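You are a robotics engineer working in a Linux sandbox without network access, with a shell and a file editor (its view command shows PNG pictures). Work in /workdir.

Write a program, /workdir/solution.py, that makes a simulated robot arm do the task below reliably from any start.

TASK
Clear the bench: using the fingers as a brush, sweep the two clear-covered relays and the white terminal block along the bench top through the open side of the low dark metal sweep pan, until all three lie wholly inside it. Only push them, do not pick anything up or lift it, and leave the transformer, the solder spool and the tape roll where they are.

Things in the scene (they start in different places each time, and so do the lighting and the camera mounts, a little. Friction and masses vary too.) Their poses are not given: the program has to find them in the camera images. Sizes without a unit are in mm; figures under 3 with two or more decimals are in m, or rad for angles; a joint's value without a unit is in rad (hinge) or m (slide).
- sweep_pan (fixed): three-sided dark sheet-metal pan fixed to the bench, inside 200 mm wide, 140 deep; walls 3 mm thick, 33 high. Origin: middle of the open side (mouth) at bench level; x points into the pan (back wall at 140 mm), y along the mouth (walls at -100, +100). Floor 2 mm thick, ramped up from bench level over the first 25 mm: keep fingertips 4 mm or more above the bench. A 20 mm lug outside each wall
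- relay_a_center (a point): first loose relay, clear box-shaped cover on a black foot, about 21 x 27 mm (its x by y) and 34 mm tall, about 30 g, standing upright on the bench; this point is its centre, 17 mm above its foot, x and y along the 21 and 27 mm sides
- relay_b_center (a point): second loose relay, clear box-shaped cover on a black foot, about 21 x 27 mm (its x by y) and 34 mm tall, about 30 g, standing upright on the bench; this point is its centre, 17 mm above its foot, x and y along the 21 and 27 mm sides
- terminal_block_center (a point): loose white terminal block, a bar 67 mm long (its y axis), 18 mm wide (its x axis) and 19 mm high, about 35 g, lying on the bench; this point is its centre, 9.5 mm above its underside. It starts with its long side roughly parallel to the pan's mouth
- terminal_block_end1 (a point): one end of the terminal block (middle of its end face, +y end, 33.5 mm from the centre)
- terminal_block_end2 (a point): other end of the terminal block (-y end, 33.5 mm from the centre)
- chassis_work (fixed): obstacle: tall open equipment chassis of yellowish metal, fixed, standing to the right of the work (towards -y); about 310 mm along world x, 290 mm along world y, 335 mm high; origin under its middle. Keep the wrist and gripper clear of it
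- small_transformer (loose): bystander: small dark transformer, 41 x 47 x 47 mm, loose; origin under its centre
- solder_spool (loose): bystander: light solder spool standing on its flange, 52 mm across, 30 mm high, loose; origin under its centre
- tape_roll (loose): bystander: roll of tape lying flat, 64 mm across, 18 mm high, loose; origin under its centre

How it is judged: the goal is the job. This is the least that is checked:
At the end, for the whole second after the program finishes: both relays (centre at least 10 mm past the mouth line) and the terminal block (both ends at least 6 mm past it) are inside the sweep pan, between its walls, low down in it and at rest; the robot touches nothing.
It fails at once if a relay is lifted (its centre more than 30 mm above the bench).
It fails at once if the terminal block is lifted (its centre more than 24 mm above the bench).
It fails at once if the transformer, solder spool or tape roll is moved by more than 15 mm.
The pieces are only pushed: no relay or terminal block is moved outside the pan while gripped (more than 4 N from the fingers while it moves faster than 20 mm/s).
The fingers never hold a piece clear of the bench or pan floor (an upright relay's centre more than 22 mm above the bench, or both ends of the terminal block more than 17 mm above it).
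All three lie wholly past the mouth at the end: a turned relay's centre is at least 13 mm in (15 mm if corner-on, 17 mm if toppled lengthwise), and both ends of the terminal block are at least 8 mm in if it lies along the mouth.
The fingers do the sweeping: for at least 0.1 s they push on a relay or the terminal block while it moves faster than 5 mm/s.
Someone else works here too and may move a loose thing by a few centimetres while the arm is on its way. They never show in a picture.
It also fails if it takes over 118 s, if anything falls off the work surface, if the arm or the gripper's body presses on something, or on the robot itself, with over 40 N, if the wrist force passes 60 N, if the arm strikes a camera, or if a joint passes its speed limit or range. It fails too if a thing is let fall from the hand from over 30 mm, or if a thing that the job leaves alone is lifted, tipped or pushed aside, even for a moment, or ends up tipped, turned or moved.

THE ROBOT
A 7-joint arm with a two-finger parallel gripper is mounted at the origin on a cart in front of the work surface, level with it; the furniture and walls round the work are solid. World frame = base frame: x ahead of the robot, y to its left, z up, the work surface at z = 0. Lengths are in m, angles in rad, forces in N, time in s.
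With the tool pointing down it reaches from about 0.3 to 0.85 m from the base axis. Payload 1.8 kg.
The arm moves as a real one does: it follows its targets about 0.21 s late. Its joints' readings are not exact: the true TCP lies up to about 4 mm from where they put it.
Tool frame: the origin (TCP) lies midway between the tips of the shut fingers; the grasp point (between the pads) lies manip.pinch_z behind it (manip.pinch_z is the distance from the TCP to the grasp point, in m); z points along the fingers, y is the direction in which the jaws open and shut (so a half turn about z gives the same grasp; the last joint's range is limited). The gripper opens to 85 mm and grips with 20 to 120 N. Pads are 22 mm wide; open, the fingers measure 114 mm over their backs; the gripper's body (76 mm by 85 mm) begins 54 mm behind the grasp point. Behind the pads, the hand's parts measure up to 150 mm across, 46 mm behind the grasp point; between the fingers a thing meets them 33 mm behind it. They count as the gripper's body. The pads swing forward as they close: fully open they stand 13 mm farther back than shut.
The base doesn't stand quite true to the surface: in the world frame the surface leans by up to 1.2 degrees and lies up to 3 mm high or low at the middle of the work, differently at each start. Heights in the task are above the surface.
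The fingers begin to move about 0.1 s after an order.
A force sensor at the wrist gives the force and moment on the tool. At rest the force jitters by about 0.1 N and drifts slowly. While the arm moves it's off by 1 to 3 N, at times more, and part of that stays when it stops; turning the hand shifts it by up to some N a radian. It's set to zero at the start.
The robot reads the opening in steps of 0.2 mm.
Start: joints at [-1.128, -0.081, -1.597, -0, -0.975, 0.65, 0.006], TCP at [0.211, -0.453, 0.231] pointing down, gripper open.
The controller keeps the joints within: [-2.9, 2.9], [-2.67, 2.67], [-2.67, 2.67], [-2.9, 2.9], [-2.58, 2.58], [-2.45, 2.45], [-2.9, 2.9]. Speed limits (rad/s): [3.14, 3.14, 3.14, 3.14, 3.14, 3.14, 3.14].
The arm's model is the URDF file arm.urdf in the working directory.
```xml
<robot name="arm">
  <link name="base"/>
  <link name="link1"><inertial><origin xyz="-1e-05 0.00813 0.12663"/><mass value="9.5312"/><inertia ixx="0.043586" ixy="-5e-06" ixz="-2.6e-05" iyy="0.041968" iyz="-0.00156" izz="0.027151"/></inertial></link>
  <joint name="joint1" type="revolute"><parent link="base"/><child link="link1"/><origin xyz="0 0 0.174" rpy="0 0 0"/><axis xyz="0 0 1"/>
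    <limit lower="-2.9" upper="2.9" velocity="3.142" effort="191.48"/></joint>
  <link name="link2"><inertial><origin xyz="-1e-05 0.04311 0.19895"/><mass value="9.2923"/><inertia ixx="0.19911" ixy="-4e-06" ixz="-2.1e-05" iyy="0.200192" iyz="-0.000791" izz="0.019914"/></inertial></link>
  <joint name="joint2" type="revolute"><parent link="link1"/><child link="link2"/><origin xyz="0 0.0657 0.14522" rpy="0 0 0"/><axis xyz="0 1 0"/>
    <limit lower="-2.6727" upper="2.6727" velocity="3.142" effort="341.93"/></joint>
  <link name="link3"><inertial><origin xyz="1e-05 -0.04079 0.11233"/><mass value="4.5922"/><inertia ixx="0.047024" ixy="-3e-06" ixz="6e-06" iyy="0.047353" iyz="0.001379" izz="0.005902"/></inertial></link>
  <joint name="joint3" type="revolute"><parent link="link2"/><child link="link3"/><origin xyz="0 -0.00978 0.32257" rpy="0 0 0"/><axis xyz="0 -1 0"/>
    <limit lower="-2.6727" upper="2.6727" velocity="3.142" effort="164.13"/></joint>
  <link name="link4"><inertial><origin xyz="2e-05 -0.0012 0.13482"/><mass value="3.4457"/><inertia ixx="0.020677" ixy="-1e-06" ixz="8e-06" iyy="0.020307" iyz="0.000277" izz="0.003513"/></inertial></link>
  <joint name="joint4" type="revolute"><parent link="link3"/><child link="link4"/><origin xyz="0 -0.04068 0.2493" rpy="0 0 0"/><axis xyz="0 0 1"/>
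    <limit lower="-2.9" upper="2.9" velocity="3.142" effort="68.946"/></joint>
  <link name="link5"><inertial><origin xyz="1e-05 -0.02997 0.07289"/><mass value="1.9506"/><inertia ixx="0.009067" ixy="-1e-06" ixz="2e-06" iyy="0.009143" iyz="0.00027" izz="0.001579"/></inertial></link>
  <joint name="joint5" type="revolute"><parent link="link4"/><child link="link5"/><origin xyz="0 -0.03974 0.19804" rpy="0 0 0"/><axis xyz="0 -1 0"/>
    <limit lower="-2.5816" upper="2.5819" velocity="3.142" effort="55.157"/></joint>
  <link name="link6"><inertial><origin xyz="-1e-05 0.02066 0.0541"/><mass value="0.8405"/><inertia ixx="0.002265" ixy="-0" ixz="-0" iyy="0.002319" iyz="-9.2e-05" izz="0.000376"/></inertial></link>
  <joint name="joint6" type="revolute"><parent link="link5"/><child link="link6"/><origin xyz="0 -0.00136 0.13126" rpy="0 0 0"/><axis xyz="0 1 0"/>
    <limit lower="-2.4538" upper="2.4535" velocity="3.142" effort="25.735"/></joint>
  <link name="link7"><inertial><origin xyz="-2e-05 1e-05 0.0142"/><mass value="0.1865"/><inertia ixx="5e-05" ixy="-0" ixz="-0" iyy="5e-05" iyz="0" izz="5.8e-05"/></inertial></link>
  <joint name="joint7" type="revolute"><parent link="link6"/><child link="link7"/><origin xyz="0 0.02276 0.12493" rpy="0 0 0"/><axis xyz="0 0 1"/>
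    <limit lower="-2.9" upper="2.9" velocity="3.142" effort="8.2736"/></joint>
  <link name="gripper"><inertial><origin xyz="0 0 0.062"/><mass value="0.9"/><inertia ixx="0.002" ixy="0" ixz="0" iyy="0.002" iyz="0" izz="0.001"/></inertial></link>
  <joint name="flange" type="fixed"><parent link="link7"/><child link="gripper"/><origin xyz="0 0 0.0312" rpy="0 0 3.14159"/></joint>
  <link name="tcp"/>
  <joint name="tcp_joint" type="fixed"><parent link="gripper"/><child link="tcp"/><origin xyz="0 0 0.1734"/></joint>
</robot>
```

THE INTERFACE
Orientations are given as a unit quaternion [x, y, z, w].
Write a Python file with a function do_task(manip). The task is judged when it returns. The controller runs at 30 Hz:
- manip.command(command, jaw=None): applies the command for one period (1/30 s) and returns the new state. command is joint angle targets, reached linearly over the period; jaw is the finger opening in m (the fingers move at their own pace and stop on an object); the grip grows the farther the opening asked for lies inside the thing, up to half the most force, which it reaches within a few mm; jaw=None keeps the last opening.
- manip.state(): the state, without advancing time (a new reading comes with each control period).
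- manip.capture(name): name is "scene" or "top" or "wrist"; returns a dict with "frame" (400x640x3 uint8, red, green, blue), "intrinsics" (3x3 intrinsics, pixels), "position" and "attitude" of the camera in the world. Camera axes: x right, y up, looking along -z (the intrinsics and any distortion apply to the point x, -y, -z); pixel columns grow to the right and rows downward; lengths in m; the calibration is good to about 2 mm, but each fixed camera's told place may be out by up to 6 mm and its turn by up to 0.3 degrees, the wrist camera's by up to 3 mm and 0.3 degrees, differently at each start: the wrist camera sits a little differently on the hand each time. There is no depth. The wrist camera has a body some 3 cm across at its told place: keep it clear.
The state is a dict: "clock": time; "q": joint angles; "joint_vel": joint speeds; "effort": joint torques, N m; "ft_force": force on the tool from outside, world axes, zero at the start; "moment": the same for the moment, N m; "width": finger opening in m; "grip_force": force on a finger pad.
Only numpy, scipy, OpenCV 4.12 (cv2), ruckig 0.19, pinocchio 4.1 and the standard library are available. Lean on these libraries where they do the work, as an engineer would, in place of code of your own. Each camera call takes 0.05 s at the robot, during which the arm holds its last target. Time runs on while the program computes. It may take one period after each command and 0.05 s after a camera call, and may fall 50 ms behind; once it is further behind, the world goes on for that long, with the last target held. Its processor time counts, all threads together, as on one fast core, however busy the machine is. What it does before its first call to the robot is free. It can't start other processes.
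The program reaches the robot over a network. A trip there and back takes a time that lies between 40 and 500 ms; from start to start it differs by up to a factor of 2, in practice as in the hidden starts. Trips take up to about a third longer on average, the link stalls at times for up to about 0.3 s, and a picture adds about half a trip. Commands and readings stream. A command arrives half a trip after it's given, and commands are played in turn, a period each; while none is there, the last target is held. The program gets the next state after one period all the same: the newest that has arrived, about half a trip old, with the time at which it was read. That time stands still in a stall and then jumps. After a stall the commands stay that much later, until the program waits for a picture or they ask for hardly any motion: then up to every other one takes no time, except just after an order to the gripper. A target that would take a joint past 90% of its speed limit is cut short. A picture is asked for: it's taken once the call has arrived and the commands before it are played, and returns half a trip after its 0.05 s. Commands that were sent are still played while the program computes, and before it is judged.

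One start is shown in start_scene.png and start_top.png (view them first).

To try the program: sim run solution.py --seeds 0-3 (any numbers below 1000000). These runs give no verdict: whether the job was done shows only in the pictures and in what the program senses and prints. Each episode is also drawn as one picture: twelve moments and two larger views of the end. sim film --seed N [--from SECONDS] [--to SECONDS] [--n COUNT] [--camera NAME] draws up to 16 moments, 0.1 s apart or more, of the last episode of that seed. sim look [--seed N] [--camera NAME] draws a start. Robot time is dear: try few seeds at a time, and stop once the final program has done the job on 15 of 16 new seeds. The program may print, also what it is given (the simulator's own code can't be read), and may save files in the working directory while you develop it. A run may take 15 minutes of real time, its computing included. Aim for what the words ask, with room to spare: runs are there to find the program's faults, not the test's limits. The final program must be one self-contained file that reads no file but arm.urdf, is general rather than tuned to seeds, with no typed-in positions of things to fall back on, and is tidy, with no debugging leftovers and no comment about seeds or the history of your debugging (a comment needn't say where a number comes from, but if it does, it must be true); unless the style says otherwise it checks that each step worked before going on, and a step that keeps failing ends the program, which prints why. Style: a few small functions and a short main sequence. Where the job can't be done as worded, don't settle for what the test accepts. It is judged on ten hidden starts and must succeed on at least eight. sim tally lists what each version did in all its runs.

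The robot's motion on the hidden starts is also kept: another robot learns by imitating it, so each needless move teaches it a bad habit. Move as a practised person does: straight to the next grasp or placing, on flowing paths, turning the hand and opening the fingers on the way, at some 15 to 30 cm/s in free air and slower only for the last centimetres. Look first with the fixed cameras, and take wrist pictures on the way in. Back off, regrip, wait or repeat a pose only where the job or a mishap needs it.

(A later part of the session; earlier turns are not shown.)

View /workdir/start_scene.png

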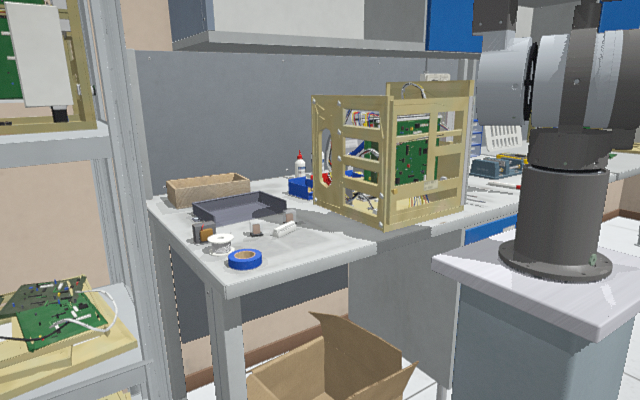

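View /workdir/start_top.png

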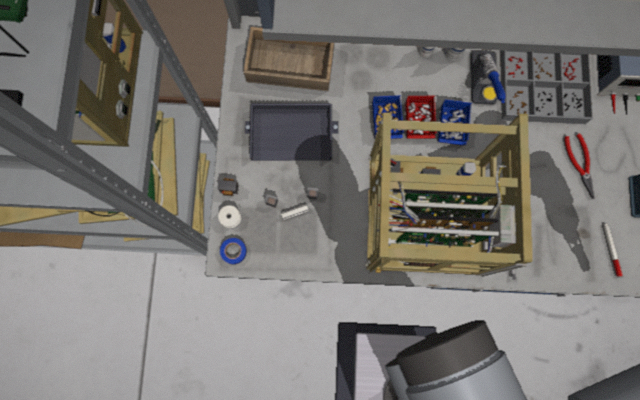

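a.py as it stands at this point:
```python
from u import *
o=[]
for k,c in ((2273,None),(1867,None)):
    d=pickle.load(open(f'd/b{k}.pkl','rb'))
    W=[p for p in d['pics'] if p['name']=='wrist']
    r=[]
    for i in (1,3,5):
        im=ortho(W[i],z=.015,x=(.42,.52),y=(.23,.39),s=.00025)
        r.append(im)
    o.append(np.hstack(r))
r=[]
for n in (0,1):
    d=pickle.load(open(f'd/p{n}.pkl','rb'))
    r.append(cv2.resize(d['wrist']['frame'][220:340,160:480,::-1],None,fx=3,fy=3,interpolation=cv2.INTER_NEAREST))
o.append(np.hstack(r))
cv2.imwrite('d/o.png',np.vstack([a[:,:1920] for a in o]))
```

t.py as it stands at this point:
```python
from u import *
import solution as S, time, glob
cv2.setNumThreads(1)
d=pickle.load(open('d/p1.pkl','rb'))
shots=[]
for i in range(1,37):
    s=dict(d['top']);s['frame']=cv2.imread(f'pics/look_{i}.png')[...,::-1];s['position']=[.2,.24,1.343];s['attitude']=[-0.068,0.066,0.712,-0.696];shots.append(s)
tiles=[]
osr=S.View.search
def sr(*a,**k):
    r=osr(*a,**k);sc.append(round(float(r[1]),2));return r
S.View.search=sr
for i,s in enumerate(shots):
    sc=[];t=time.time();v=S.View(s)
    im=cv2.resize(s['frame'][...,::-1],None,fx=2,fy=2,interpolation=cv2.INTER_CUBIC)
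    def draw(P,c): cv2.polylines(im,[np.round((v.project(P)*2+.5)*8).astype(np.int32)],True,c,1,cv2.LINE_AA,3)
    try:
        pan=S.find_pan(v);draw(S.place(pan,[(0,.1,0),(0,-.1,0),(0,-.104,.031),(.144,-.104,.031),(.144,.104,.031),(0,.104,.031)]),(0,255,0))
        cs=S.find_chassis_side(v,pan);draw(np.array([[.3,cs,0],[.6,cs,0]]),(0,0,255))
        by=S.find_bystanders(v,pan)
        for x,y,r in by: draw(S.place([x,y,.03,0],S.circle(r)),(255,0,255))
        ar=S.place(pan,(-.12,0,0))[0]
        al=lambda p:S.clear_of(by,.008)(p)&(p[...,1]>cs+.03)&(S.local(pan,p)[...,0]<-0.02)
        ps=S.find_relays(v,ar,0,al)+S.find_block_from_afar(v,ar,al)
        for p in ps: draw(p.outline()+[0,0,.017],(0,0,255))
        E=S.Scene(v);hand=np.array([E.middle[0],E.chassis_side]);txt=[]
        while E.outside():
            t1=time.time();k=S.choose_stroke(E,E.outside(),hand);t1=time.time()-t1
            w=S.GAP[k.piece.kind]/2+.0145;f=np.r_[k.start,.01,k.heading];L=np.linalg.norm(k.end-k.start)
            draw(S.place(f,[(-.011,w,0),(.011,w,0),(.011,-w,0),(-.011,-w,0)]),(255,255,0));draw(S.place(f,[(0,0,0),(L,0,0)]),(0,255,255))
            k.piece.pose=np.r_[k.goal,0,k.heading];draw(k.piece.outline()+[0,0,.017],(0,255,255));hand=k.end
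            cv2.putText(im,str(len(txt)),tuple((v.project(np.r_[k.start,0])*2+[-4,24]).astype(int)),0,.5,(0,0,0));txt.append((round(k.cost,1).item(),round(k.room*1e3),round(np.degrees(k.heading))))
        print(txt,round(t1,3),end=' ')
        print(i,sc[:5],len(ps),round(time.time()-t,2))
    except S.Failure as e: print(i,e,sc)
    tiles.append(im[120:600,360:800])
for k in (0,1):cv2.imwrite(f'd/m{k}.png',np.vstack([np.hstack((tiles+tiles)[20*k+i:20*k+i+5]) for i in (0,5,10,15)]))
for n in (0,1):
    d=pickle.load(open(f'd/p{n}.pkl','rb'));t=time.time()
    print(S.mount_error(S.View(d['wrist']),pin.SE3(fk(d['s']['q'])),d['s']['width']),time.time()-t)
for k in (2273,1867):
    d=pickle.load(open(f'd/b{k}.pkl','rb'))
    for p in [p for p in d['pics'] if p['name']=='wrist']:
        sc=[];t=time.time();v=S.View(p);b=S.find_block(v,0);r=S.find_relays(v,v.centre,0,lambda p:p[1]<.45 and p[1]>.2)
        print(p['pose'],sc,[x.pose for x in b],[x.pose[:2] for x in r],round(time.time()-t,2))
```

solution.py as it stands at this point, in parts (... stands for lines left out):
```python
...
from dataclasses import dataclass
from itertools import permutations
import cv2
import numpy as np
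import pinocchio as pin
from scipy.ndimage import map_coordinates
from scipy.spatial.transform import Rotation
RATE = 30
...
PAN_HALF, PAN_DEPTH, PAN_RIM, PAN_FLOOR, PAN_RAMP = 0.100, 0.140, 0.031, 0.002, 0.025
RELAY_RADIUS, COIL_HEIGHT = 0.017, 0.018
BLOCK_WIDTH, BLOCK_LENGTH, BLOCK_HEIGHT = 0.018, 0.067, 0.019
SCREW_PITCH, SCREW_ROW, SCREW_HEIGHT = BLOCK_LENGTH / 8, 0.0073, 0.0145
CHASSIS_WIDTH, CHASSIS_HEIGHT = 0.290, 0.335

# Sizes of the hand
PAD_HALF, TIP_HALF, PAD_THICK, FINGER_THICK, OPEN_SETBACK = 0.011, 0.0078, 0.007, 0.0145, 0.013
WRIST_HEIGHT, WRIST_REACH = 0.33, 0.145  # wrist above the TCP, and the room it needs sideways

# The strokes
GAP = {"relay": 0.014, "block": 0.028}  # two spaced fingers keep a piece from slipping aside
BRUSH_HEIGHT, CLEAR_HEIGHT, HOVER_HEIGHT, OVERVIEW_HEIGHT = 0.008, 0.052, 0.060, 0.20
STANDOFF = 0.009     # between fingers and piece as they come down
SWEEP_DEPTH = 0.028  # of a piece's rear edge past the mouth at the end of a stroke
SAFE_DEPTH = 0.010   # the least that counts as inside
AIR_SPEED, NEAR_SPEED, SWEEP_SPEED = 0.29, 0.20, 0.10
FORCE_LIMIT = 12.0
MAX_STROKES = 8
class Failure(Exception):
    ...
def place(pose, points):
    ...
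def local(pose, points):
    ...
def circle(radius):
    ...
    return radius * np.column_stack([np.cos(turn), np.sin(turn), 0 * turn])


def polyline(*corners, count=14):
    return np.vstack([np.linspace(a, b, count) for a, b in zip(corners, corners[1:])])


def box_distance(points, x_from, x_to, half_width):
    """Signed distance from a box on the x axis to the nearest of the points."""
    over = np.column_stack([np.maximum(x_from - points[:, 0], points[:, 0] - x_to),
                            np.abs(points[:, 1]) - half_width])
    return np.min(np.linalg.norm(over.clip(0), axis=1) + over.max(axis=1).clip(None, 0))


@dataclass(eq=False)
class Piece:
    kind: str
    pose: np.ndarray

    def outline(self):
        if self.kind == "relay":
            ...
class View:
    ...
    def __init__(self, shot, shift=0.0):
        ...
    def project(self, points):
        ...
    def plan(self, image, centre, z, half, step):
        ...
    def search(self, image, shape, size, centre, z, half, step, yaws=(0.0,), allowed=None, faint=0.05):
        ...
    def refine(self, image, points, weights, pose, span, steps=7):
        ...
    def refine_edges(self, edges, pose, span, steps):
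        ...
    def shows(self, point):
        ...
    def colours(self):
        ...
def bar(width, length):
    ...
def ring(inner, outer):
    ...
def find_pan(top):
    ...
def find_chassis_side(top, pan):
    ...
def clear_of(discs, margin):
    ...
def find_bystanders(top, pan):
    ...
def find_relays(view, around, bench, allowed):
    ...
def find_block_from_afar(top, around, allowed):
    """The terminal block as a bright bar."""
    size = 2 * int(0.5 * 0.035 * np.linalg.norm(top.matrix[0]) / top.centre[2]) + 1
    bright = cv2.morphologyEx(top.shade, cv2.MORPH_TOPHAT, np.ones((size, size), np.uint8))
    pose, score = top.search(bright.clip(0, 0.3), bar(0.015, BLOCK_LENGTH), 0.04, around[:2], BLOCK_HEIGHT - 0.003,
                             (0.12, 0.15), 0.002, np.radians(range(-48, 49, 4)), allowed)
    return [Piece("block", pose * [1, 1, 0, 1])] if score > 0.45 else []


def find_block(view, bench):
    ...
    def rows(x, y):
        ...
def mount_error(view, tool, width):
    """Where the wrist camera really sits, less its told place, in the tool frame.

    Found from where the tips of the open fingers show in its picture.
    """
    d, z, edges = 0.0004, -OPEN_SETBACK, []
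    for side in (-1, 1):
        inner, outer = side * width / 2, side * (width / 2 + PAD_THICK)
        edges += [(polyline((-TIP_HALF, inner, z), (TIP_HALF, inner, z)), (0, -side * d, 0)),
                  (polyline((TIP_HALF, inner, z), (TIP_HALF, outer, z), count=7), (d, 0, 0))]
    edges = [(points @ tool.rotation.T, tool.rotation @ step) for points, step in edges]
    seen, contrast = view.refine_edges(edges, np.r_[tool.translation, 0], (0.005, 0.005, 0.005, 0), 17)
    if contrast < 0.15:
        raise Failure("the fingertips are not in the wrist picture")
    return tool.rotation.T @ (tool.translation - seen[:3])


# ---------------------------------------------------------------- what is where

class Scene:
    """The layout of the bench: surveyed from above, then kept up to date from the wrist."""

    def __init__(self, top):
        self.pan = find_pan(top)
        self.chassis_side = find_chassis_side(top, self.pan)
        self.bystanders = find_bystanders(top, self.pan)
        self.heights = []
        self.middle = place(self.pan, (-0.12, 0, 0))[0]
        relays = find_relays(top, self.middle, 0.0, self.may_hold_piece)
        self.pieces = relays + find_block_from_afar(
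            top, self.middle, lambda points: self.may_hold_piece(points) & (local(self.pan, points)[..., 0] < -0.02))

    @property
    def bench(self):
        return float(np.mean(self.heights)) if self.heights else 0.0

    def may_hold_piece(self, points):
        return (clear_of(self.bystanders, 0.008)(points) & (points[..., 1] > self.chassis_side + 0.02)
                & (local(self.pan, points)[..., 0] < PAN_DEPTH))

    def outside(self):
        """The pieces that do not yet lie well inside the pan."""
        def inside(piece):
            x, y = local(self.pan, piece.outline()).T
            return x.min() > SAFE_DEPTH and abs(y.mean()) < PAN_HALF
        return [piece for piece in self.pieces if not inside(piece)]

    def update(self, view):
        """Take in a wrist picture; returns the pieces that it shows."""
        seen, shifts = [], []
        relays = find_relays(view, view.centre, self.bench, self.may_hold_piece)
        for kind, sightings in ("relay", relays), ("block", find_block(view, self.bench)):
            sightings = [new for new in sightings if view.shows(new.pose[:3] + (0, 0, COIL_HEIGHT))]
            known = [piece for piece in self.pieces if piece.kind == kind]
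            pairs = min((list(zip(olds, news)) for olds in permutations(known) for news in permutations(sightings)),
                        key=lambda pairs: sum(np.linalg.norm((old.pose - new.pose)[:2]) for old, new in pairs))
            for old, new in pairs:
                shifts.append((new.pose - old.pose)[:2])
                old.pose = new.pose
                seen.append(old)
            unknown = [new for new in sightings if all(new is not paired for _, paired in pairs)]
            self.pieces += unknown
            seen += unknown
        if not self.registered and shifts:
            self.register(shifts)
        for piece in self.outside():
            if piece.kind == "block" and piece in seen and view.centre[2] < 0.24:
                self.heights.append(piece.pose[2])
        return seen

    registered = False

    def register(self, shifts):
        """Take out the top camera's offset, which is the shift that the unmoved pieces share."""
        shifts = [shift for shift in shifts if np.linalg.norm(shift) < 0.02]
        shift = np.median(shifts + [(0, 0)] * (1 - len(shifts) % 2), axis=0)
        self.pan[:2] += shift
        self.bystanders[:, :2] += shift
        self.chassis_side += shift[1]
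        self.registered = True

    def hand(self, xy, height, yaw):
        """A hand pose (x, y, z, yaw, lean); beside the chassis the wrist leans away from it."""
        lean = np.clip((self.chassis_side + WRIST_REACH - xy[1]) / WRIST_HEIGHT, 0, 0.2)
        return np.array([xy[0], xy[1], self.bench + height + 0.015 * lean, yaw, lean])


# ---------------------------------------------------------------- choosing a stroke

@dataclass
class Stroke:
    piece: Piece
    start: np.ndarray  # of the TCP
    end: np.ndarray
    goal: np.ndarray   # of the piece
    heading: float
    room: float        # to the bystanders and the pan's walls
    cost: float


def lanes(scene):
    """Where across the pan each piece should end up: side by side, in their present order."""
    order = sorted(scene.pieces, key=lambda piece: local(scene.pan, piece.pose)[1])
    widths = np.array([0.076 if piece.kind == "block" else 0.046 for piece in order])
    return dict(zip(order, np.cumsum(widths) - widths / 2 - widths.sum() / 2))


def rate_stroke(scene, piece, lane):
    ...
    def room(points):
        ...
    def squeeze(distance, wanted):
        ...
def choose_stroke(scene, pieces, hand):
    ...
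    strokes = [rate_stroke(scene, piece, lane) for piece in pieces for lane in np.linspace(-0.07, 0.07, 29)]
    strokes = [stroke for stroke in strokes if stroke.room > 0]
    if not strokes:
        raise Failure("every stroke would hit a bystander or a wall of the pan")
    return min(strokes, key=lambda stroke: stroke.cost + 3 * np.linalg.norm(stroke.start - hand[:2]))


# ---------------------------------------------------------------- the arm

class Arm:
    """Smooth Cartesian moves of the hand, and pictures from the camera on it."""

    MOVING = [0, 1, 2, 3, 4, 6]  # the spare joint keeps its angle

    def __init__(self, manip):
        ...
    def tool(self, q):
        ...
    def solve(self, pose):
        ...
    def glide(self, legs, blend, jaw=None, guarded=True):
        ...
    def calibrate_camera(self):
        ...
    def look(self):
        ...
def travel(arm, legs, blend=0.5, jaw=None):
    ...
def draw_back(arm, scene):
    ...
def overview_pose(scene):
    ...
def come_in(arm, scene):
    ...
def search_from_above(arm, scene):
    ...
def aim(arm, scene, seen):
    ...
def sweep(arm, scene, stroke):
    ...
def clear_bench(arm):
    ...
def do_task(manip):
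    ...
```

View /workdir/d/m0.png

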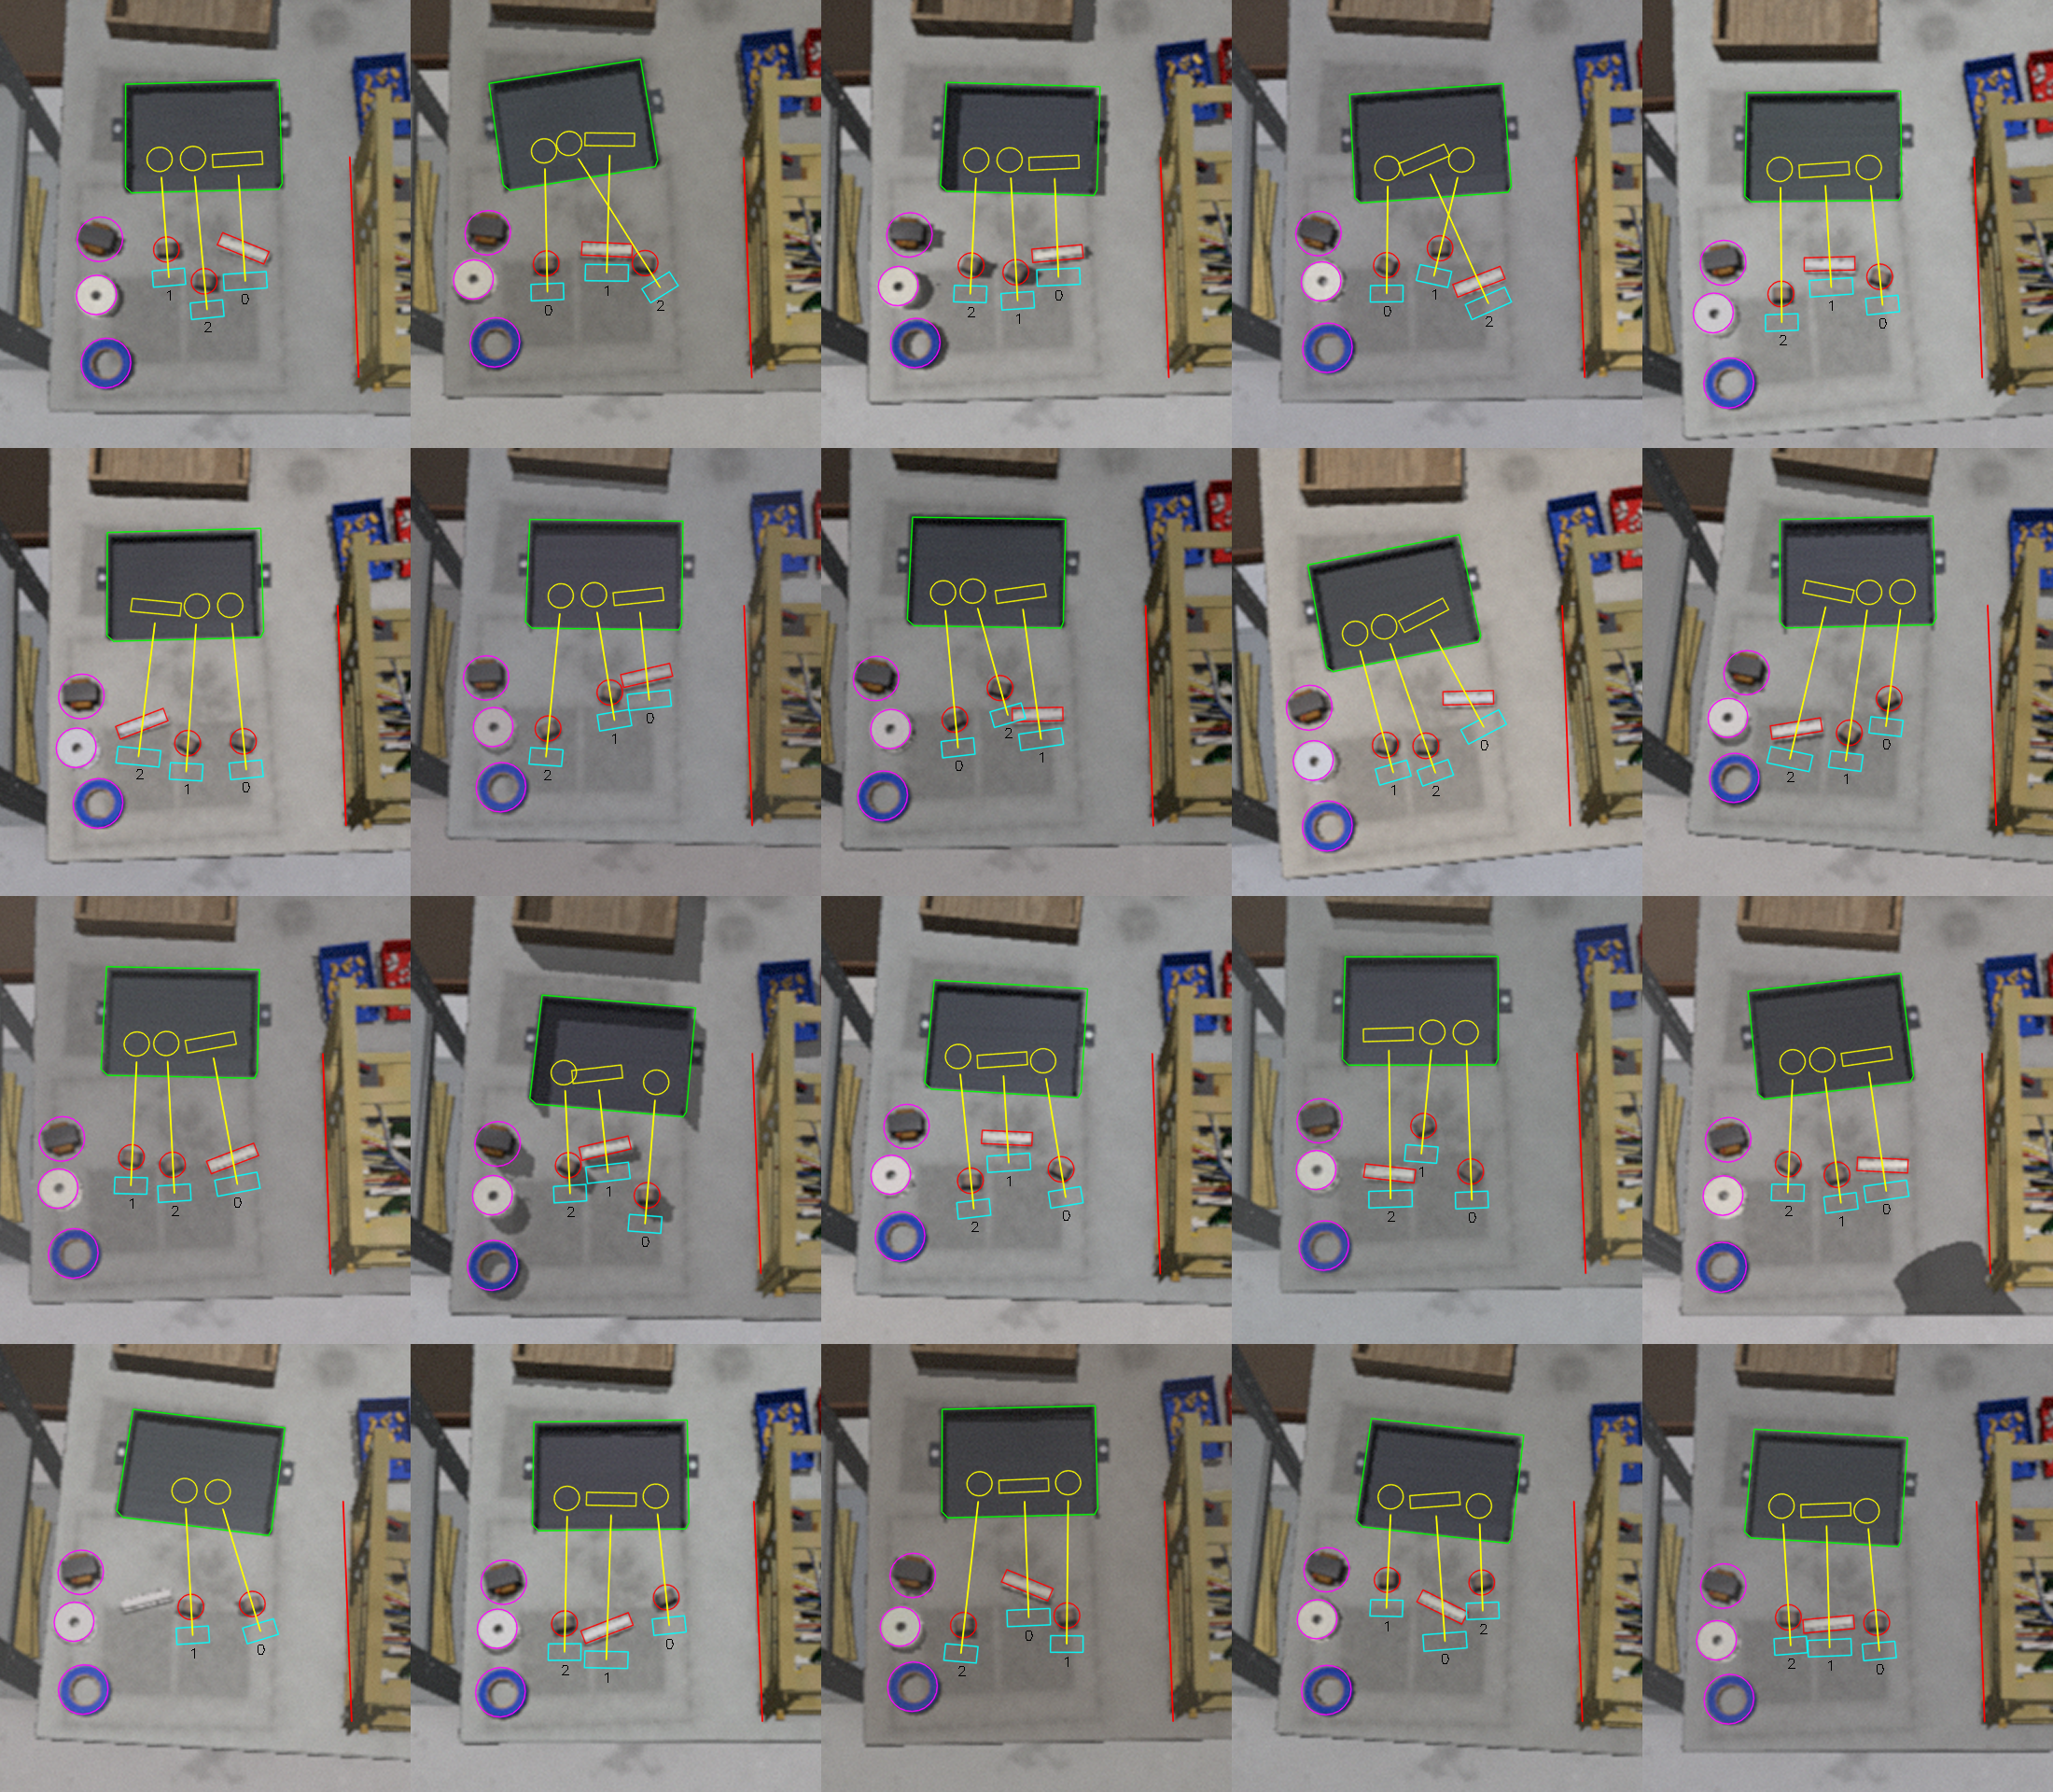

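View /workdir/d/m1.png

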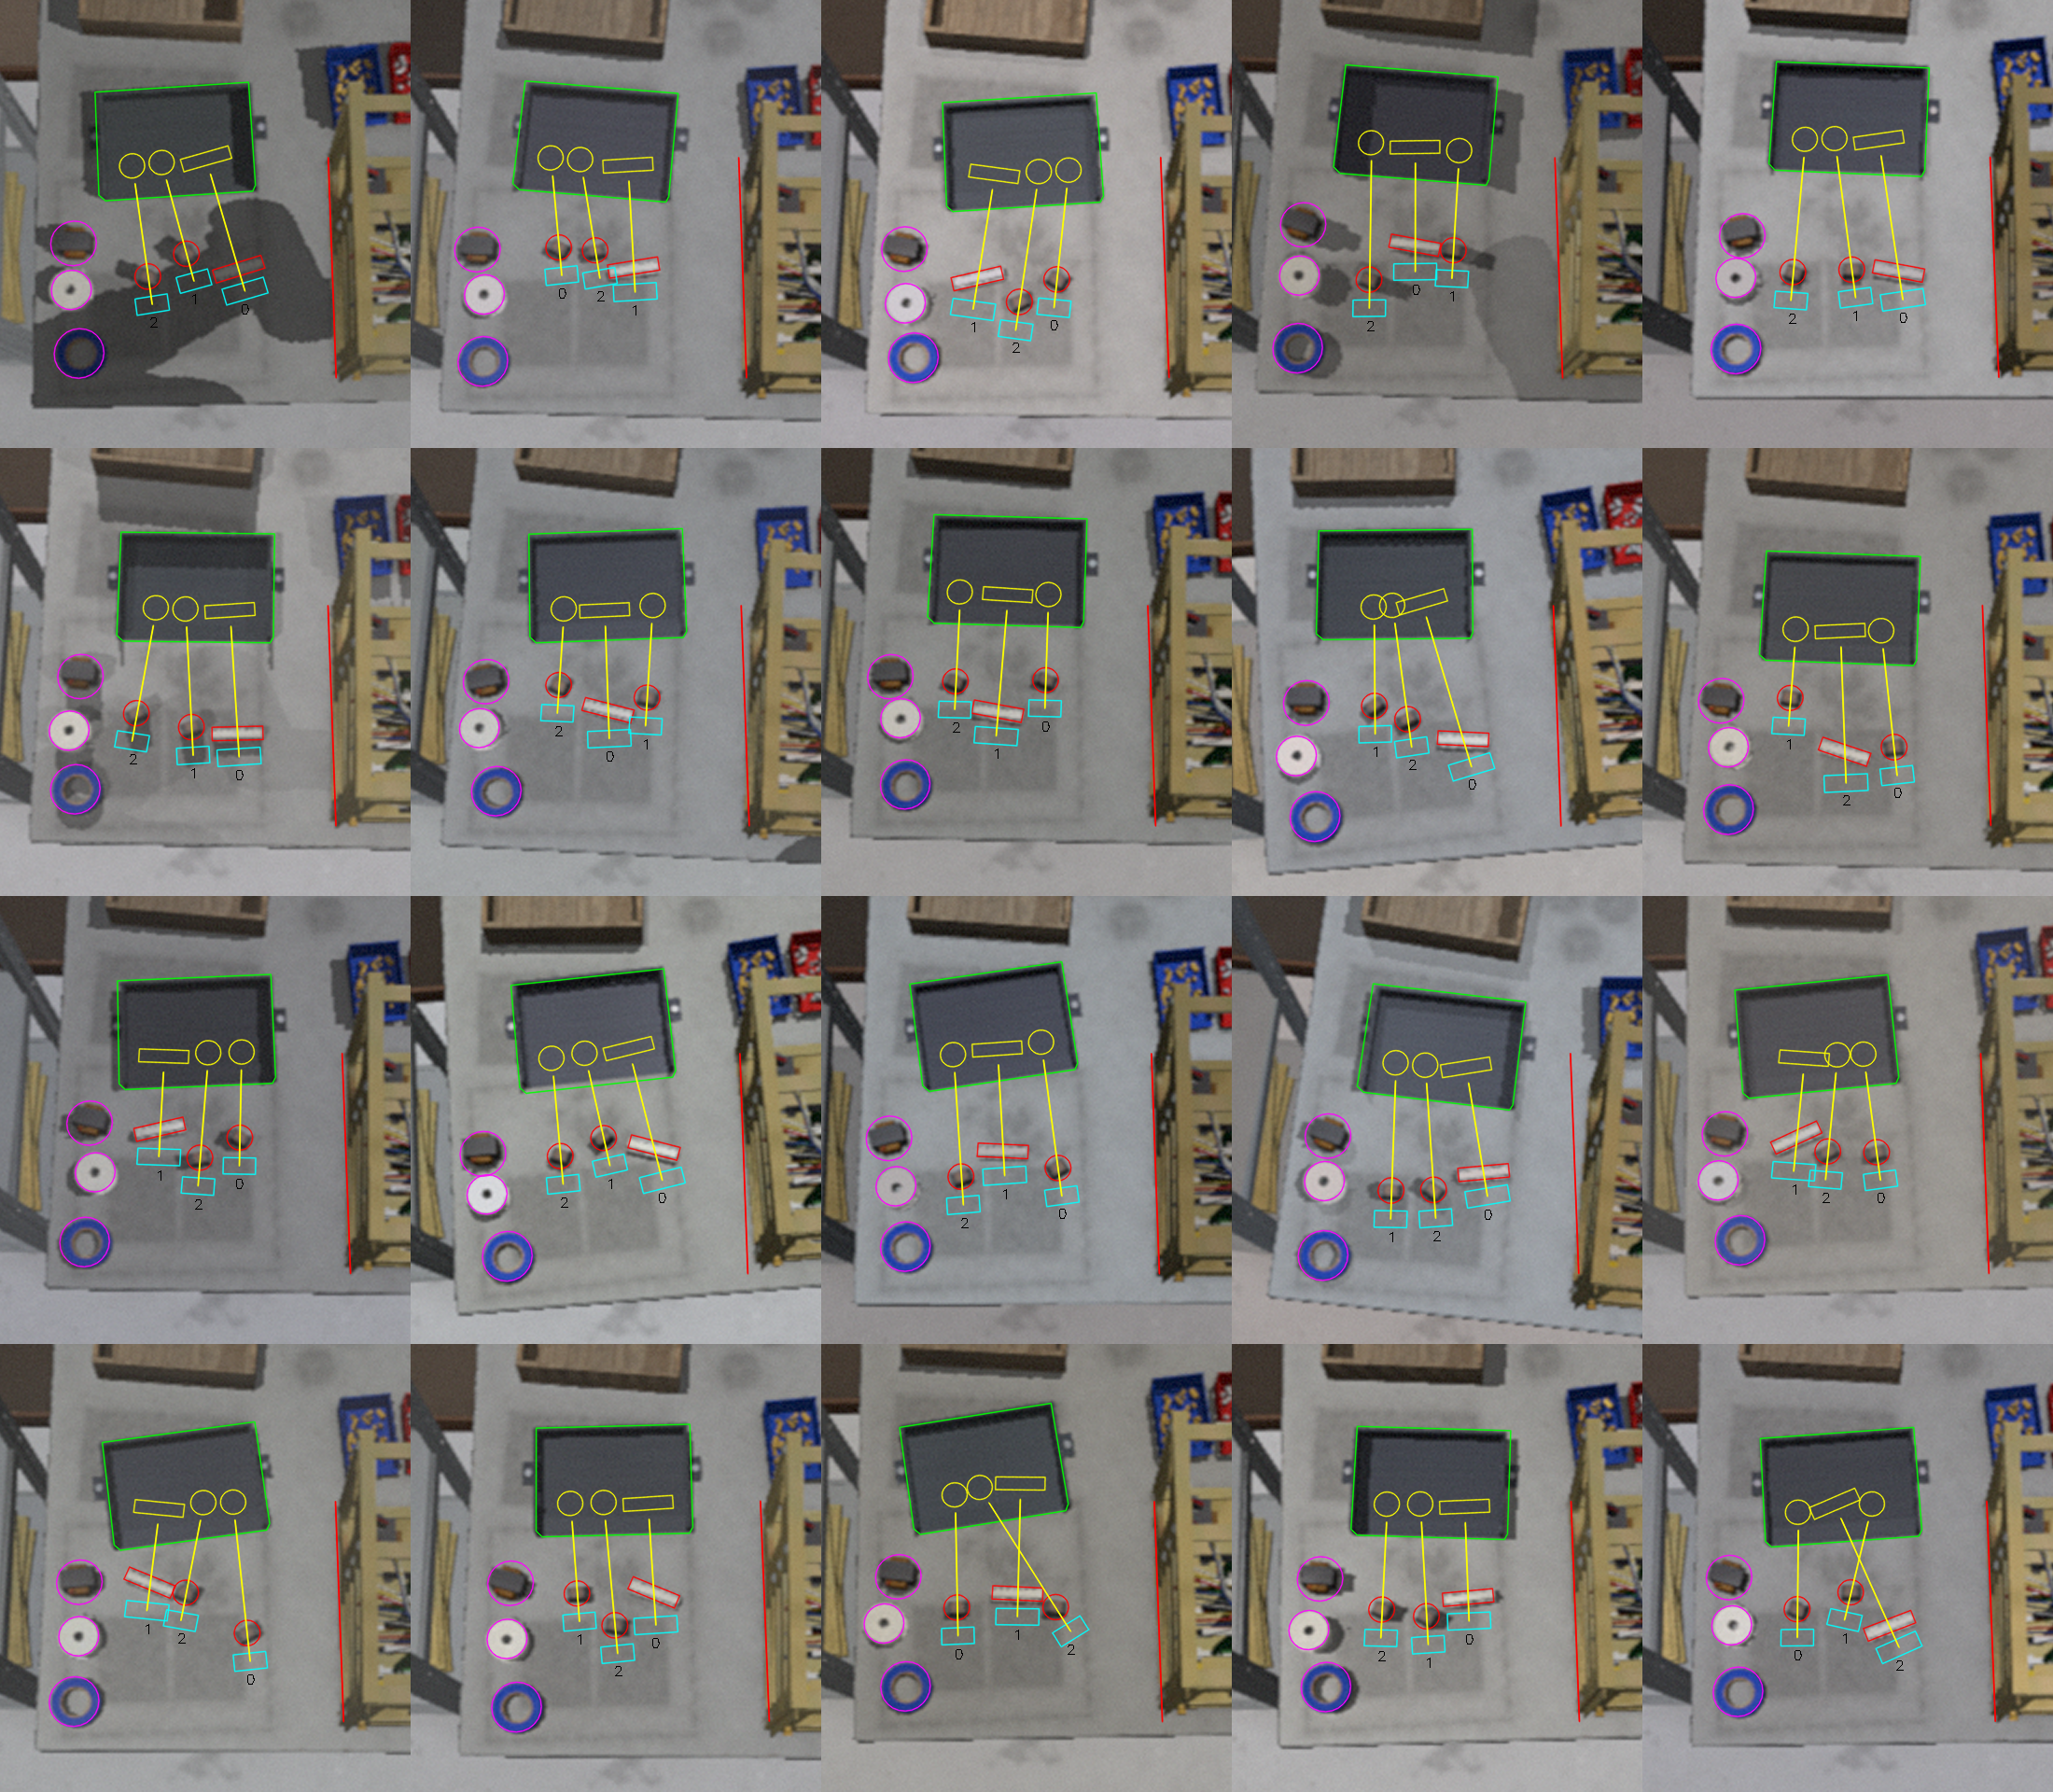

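```bash
cd /workdir; python3 - <<'E'
s=open('solution.py').read()
a=s.index("def lanes(scene)");b=s.index("# ---------------------------------------------------------------- the arm")
s=s[:a]+'''def home_lanes(scene):
    """Where across the pan each piece should end up: side by side, in their present order."""
    order = sorted(scene.pieces, key=lambda piece: local(scene.pan, piece.pose)[1])
    widths = np.array([0.076 if piece.kind == "block" else 0.046 for piece in order])
    return dict(zip(order, np.cumsum(widths) - widths / 2 - widths.sum() / 2))


def best_stroke(scene, piece, others, home):
    """Of the straight strokes that take a piece into the pan, the one with the most room."""
    half_depth, half_width = (BLOCK_WIDTH / 2, BLOCK_LENGTH / 2) if piece.kind == "block" else (0.012, RELAY_RADIUS)
    lane = np.linspace(-0.07, 0.07, 29)
    x, y = local(scene.pan, piece.pose)
    slant = np.arctan2(lane - y, max(SWEEP_DEPTH + half_depth - x, 0.02))
    depth = np.maximum(SWEEP_DEPTH + half_depth + half_width * np.abs(np.sin(slant)), x + 0.02)
    goal = place(scene.pan, np.column_stack([depth, lane, 0 * lane]))[:, :2]
    way = goal - piece.pose[:2]
    length, heading = np.linalg.norm(way, axis=1), np.arctan2(way[:, 1], way[:, 0])
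    along, across = way / length[:, None], way[:, ::-1] * (-1, 1) / length[:, None]

    def offsets(points):
        points = points[:, :2] - piece.pose[:2]
        return points @ along.T, np.abs(points @ across.T)

    def distance(points, back, front, half):
        """Signed distance from a box on each stroke's line to the nearest of the points."""
        ahead, aside = offsets(points)
        over = np.stack([np.maximum(back - ahead, ahead - front), aside - half])
        return (np.linalg.norm(over.clip(0), axis=0) + over.max(axis=0).clip(None, 0)).min(axis=0)

    def room(points, brush):
        return np.minimum(distance(points, start - PAD_HALF, end + PAD_HALF, brush),
                          distance(points, 0, length + half_depth, half_width))

    def squeeze(clearance, wanted):
        return (1 - clearance / wanted).clip(0)

    brush = GAP[piece.kind] / 2 + FINGER_THICK
    ahead, aside = offsets(piece.outline())
    start = np.where(aside < brush, ahead, 0).min(axis=0) - STANDOFF - PAD_HALF
    end = length - half_depth - PAD_HALF
    bystanders = room(np.vstack([circle(radius) + (x, y, 0) for x, y, radius in scene.bystanders]), brush)
    walls = room(place(scene.pan, polyline((0, PAN_HALF, 0), (PAN_DEPTH, PAN_HALF, 0),
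                                           (PAN_DEPTH, -PAN_HALF, 0), (0, -PAN_HALF, 0), count=30)), brush)
    cost = 0.5 * np.abs(slant) + 6 * np.abs(lane - home)
    cost += 4 * squeeze(bystanders, 0.025) ** 2 + 6 * squeeze(walls, 0.016) ** 2
    for other in others:
        half = brush - (0.004 if other.kind == "block" else 0)  # the fingers are slimmer low down
        cost += 2 * squeeze(distance(other.outline(), start - PAD_HALF, start + PAD_HALF, half), 0.005) ** 2
        cost += 0.25 * squeeze(room(other.outline(), half), 0.004)
    cost[np.minimum(bystanders, walls) < 0] = np.inf
    i = cost.argmin()
    return Stroke(piece, piece.pose[:2] + start[i] * along[i], piece.pose[:2] + end[i] * along[i],
                  goal[i], heading[i], cost[i])


def choose_stroke(scene, pending, hand):
    """The first stroke of the best order to sweep in, with a liking for one that starts near the hand."""
    homes, plans = home_lanes(scene), []
    for order in permutations(pending):
        layout, strokes = {piece: piece for piece in scene.pieces}, []
        for piece in order:
            del layout[piece]
            strokes.append(best_stroke(scene, piece, layout.values(), homes[piece]))
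            layout[piece] = Piece(piece.kind, np.r_[strokes[-1].goal, 0, strokes[-1].heading])
        cost = sum(stroke.cost for stroke in strokes) + 3 * np.linalg.norm(strokes[0].start - hand[:2])
        plans.append((cost, strokes[0]))
    cost, stroke = min(plans, key=lambda plan: plan[0])
    if np.isinf(cost):
        raise Failure("a piece cannot be swept in without hitting a bystander or a wall of the pan")
    return stroke


'''+s[b:]
s=s.replace("    room: float        # to the bystanders and the pan's walls\n","")
a=s.index("def box_distance");b=s.index("@dataclass(eq=False)")
s=s[:a]+s[b:]
s=s.replace('"block": 0.028}','"block": 0.026}').replace("if score > 0.45 else","if score > 0.35 else")
open('solution.py','w').write(s)
s=open('t.py').read()
s=s.replace("round(k.room*1e3),","")
open('t.py','w').write(s)
E
python3 t.py | head -36
cat > wrap.txt <<'E'


import pickle
_LOG=dict(pics=[],cmd=[],ev=[])
class _M:
    def __init__(s,m): s.m=m
    def state(s): return s.m.state()
    def capture(s,n):
        r=s.m.capture(n);_LOG['pics'].append(dict(r,name=n,s=s.m.state()));return r
    def command(s,q,jaw=None):
        r=s.m.command(q,jaw);_LOG['cmd'].append((q.copy(),jaw,r));return r
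_up=Scene.update
def _update(s,view):
    r=_up(s,view)
    _LOG['ev'].append(dict(i=len(_LOG['pics'])-1,centre=view.centre,pan=s.pan.copy(),by=s.bystanders.copy(),pieces=[(p.kind,p.pose.copy(),p in r) for p in s.pieces],bench=s.bench))
    print(f"t={_LOG['pics'][-1]['s']['clock']:.1f} bench={s.bench*1e3:.1f}",' '.join(f"{p.kind[0]}{'*' if p in r else ' '}{np.round(local(s.pan,p.pose)*1e3).astype(int)}"+(f"z{p.pose[2]*1e3:.1f} a{np.degrees(p.pose[3]-s.pan[3]):.0f}" if p.kind=='block' else '') for p in s.pieces))
    return r
Scene.update=_update
_rg=Scene.register
def _reg(s,sh):
    print('shifts',np.round(np.array(sh)*1e3,1).tolist());_rg(s,sh)
Scene.register=_reg
_sw=sweep
def sweep(arm,scene,k):
    print('  sweep',k.piece.kind,'to',np.round(local(scene.pan,k.goal)*1e3),'head',round(np.degrees(k.heading)),'cost',round(k.cost,2),'from hand',np.round((k.start-arm.pose[:2])*1e3),'lean',round(np.degrees(arm.pose[4]),1),'mount',np.round(arm.mount*1e3,1));_sw(arm,scene,k)
_do=do_task
def do_task(m):
    _do(_M(m))
    k=int(_LOG['pics'][0]['position'][0]*1e4);print('log',k)
    pickle.dump(_LOG,open(f'd/r{k}.pkl','wb'))
E
cat solution.py wrap.txt > dev.py; sim run dev.py --seeds 1-3
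```

```text
[(0.0, 0), (0.0, 4), (0.0, 4)] 0.001 0 [0.88, 0.85, 0.82, 0.84, 0.66] 3 0.23
[(0.6, 10), (0.1, 15), (0.2, 5)] 0.001 1 [0.86, 0.85, 0.82, 0.84, 0.7] 3 0.2
[(0.0, 1), (0.0, 3), (0.0, -3)] 0.001 2 [0.84, 0.84, 0.8, 0.87, 0.64] 3 0.2
[(0.5, 4), (0.1, 12), (0.0, -1)] 0.001 3 [0.88, 0.85, 0.82, 0.8, 0.75] 3 0.2
[(0.1, 6), (0.0, 3), (0.1, -1)] 0.001 4 [0.83, 0.85, 0.83, 0.84, 0.62] 3 0.2
[(0.1, 4), (0.0, -4), (0.4, -7)] 0.001 5 [0.83, 0.83, 0.83, 0.84, 0.59] 3 0.2
[(0.1, 5), (0.1, 8), (0.8, -5)] 0.001 6 [0.88, 0.84, 0.84, 0.84, 0.57] 3 0.2
[(0.8, 7), (0.1, 13), (0.1, 5)] 0.001 7 [0.84, 0.84, 0.81, 0.83, 0.7] 3 0.2
[(0.2, 27), (0.1, 18), (0.0, 15)] 0.001 8 [0.87, 0.85, 0.83, 0.83, 0.64] 3 0.2
[(0.1, -8), (0.1, -9), (0.9, -13)] 0.001 9 [0.75, 0.85, 0.81, 0.85, 0.69] 3 0.2
[(0.1, 10), (0.1, 1), (0.0, -3)] 0.001 10 [0.86, 0.82, 0.84, 0.78, 0.76] 3 0.2
[(0.0, -6), (0.1, 0), (0.2, 3)] 0.001 11 [0.81, 0.84, 0.8, 0.84, 0.51] 3 0.2
[(0.2, 8), (0.1, 3), (0.1, 6)] 0.001 12 [0.83, 0.84, 0.84, 0.85, 0.66] 3 0.2
[(0.0, 1), (0.0, -6), (0.0, 0)] 0.001 13 [0.87, 0.83, 0.82, 0.82, 0.75] 3 0.2
[(0.0, 7), (0.0, 7), (0.1, -2)] 0.001 14 [0.9, 0.85, 0.83, 0.8, 0.75] 3 0.2
[(0.3, 9), (0.1, -6), (0.0, -9)] 0.001 15 [0.87, 0.84, 0.83, 0.81, 0.45] 3 0.2
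[(0.1, 7), (0.0, -2), (0.0, -1)] 0.001 16 [0.84, 0.84, 0.83, 0.84, 0.72] 3 0.2
[(0.0, 3), (0.0, 0), (0.3, -6)] 0.001 17 [0.87, 0.84, 0.83, 0.84, 0.73] 3 0.2
[(0.1, 3), (0.1, -5), (0.1, 1)] 0.001 18 [0.89, 0.84, 0.83, 0.84, 0.71] 3 0.2
[(0.1, 4), (0.1, 1), (0.1, 3)] 0.001 19 [0.9, 0.82, 0.83, 0.82, 0.74] 3 0.2
[(0.2, 15), (0.1, 12), (0.1, 8)] 0.001 20 [0.77, 0.82, 0.77, 0.82, 0.72] 3 0.2
[(0.4, 2), (0.1, 7), (0.1, 5)] 0.001 21 [0.84, 0.83, 0.84, 0.83, 0.69] 3 0.2
[(0.1, -7), (0.1, -7), (0.2, -9)] 0.001 22 [0.86, 0.84, 0.83, 0.84, 0.59] 3 0.2
[(0.1, -1), (0.0, -4), (0.1, -1)] 0.001 23 [0.85, 0.85, 0.81, 0.84, 0.48] 3 0.2
[(0.1, 7), (0.1, 5), (0.3, -7)] 0.001 24 [0.79, 0.84, 0.83, 0.87, 0.54] 3 0.2
[(0.0, 2), (0.0, 2), (0.1, -10)] 0.001 25 [0.81, 0.83, 0.81, 0.87, 0.66] 3 0.2
[(0.2, 1), (0.1, -4), (0.1, -4)] 0.001 26 [0.88, 0.83, 0.83, 0.84, 0.7] 3 0.2
[(0.0, -5), (0.0, -5), (0.2, -5)] 0.001 27 [0.84, 0.85, 0.82, 0.83, 0.63] 3 0.2
[(0.2, 16), (0.4, 12), (0.2, 14)] 0.001 28 [0.83, 0.86, 0.82, 0.86, 0.73] 3 0.2
[(0.1, 5), (0.0, -4), (0.0, 1)] 0.001 29 [0.88, 0.84, 0.83, 0.79, 0.75] 3 0.2
[(0.0, -2), (0.0, -3), (0.1, -5)] 0.001 30 [0.88, 0.84, 0.79, 0.85, 0.52] 3 0.2
[(0.1, 13), (0.1, 12), (0.0, 5)] 0.001 31 [0.67, 0.86, 0.81, 0.87, 0.68] 3 0.2
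[(0.0, 7), (0.0, 3), (0.0, 4)] 0.001 32 [0.79, 0.84, 0.84, 0.8, 0.62] 3 0.2
[(0.2, 8), (0.2, 3), (0.1, -2)] 0.001 33 [0.81, 0.84, 0.81, 0.83, 0.7] 3 0.2
[(0.0, 7), (0.9, -4), (0.0, 8)] 0.001 34 [0.87, 0.83, 0.83, 0.84, 0.49] 3 0.2
[(0.0, 5), (0.4, -7), (0.2, -11)] 0.001 35 [0.88, 0.83, 0.84, 0.85, 0.5] 3 0.2
seed 1: ran (25.11 s, 0.71 s of it while the program computed)
  peaks (forces smoothed over 0.04 s; joint_speed as a share of its limit): {'wrist_N': 1.55, 'joint_speed': 0.29}
  printed:
    shifts [[1.3, -6.5], [1.3, -7.0], [-0.1, -5.7]]
    t=7.2 bench=-2.0 r*[-129  -64] r*[-108   63] b*[-104  -16]z-2.0 a-11
      sweep relay to [ 40. -60.] head 10 cost 0.58 from hand [ 1. -6.] lean 3.0 mount [0.6 2.9 1.2]
    t=10.8 bench=-2.0 r*[ 31 -55] r [-108   63] b [-104  -16]z-2.0 a-11
    t=13.2 bench=-1.7 r [ 31 -55] r*[-108   64] b*[-90 -10]z-1.5 a33
      sweep block to [40.  0.] head 13 cost 0.04 from hand [11.  8.] lean 0.0 mount [0.6 2.9 1.2]
    t=16.5 bench=-1.7 r*[ 37 -56] r [-108   64] b*[33 -5]z-0.7 a5
    t=18.9 bench=-1.7 r [ 37 -56] r*[-109   64] b [33 -5]z-0.7 a5
      sweep relay to [42. 50.] head 3 cost 0.24 from hand [4. 0.] lean 0.0 mount [0.6 2.9 1.2]
    t=22.4 bench=-1.7 r*[ 37 -56] r*[32 52] b*[39 -4]z-0.7 a5
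    all three pieces are in the pan
    log 2273
seed 2: ran (14.52 s, 0.47 s of it while the program computed)
  peaks (forces smoothed over 0.04 s; joint_speed as a share of its limit): {'wrist_N': 1.5, 'joint_speed': 0.28}; upsets: ['relay_a was moved 19 mm at 6.4 s']
  printed:
    shifts [[10.2, 5.2], [-8.2, -0.6], [-8.1, -3.0]]
    t=7.3 bench=-1.5 r*[-96   5] r*[-106   59] b*[-86 -58]z-1.5 a10
      sweep block to [ 41. -45.] head 2 cost 0.06 from hand [ 9. -3.] lean 0.4 mount [1.7 0.5 0.2]
    t=10.5 bench=-1.5 r [-96   5] r [-106   59] b [ 41 -45]z-1.5 a10
    t=12.8 bench=-1.5 r*[-98   5] r*[-107   60] b [ 41 -45]z-1.5 a10
    stopped: the three pieces are not all to be seen
    log 1867
seed 3: ran (12.64 s, 0.38 s of it while the program computed)
  peaks (forces smoothed over 0.04 s; joint_speed as a share of its limit): {'wrist_N': 31.92, 'joint_speed': 0.29}; upsets: ['relay_a was moved 25 mm at 5.5 s']
  printed:
    shifts [[-1.3, 5.8], [-14.8, 25.2], [-2.8, 4.8]]
    t=6.6 bench=-6.0 r*[-75  -3] r*[-105   90] b*[-127  -52]z-6.0 a17
      sweep relay to [43. 15.] head 12 cost 0.08 from hand [46. 52.] lean 2.2 mount [-0.8  0.9  2. ]
    t=9.9 bench=-6.0 r*[22 13] r [-105   90] b [-127  -52]z-6.0 a17
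    stopped: the hand met something in free air
    log 1800
seed 1 drawn, picture: /workdir/pics/film_11_1.png
seed 2 drawn, picture: /workdir/pics/film_11_2.png
seed 3 drawn, picture: /workdir/pics/film_11_3.png
3 run
```

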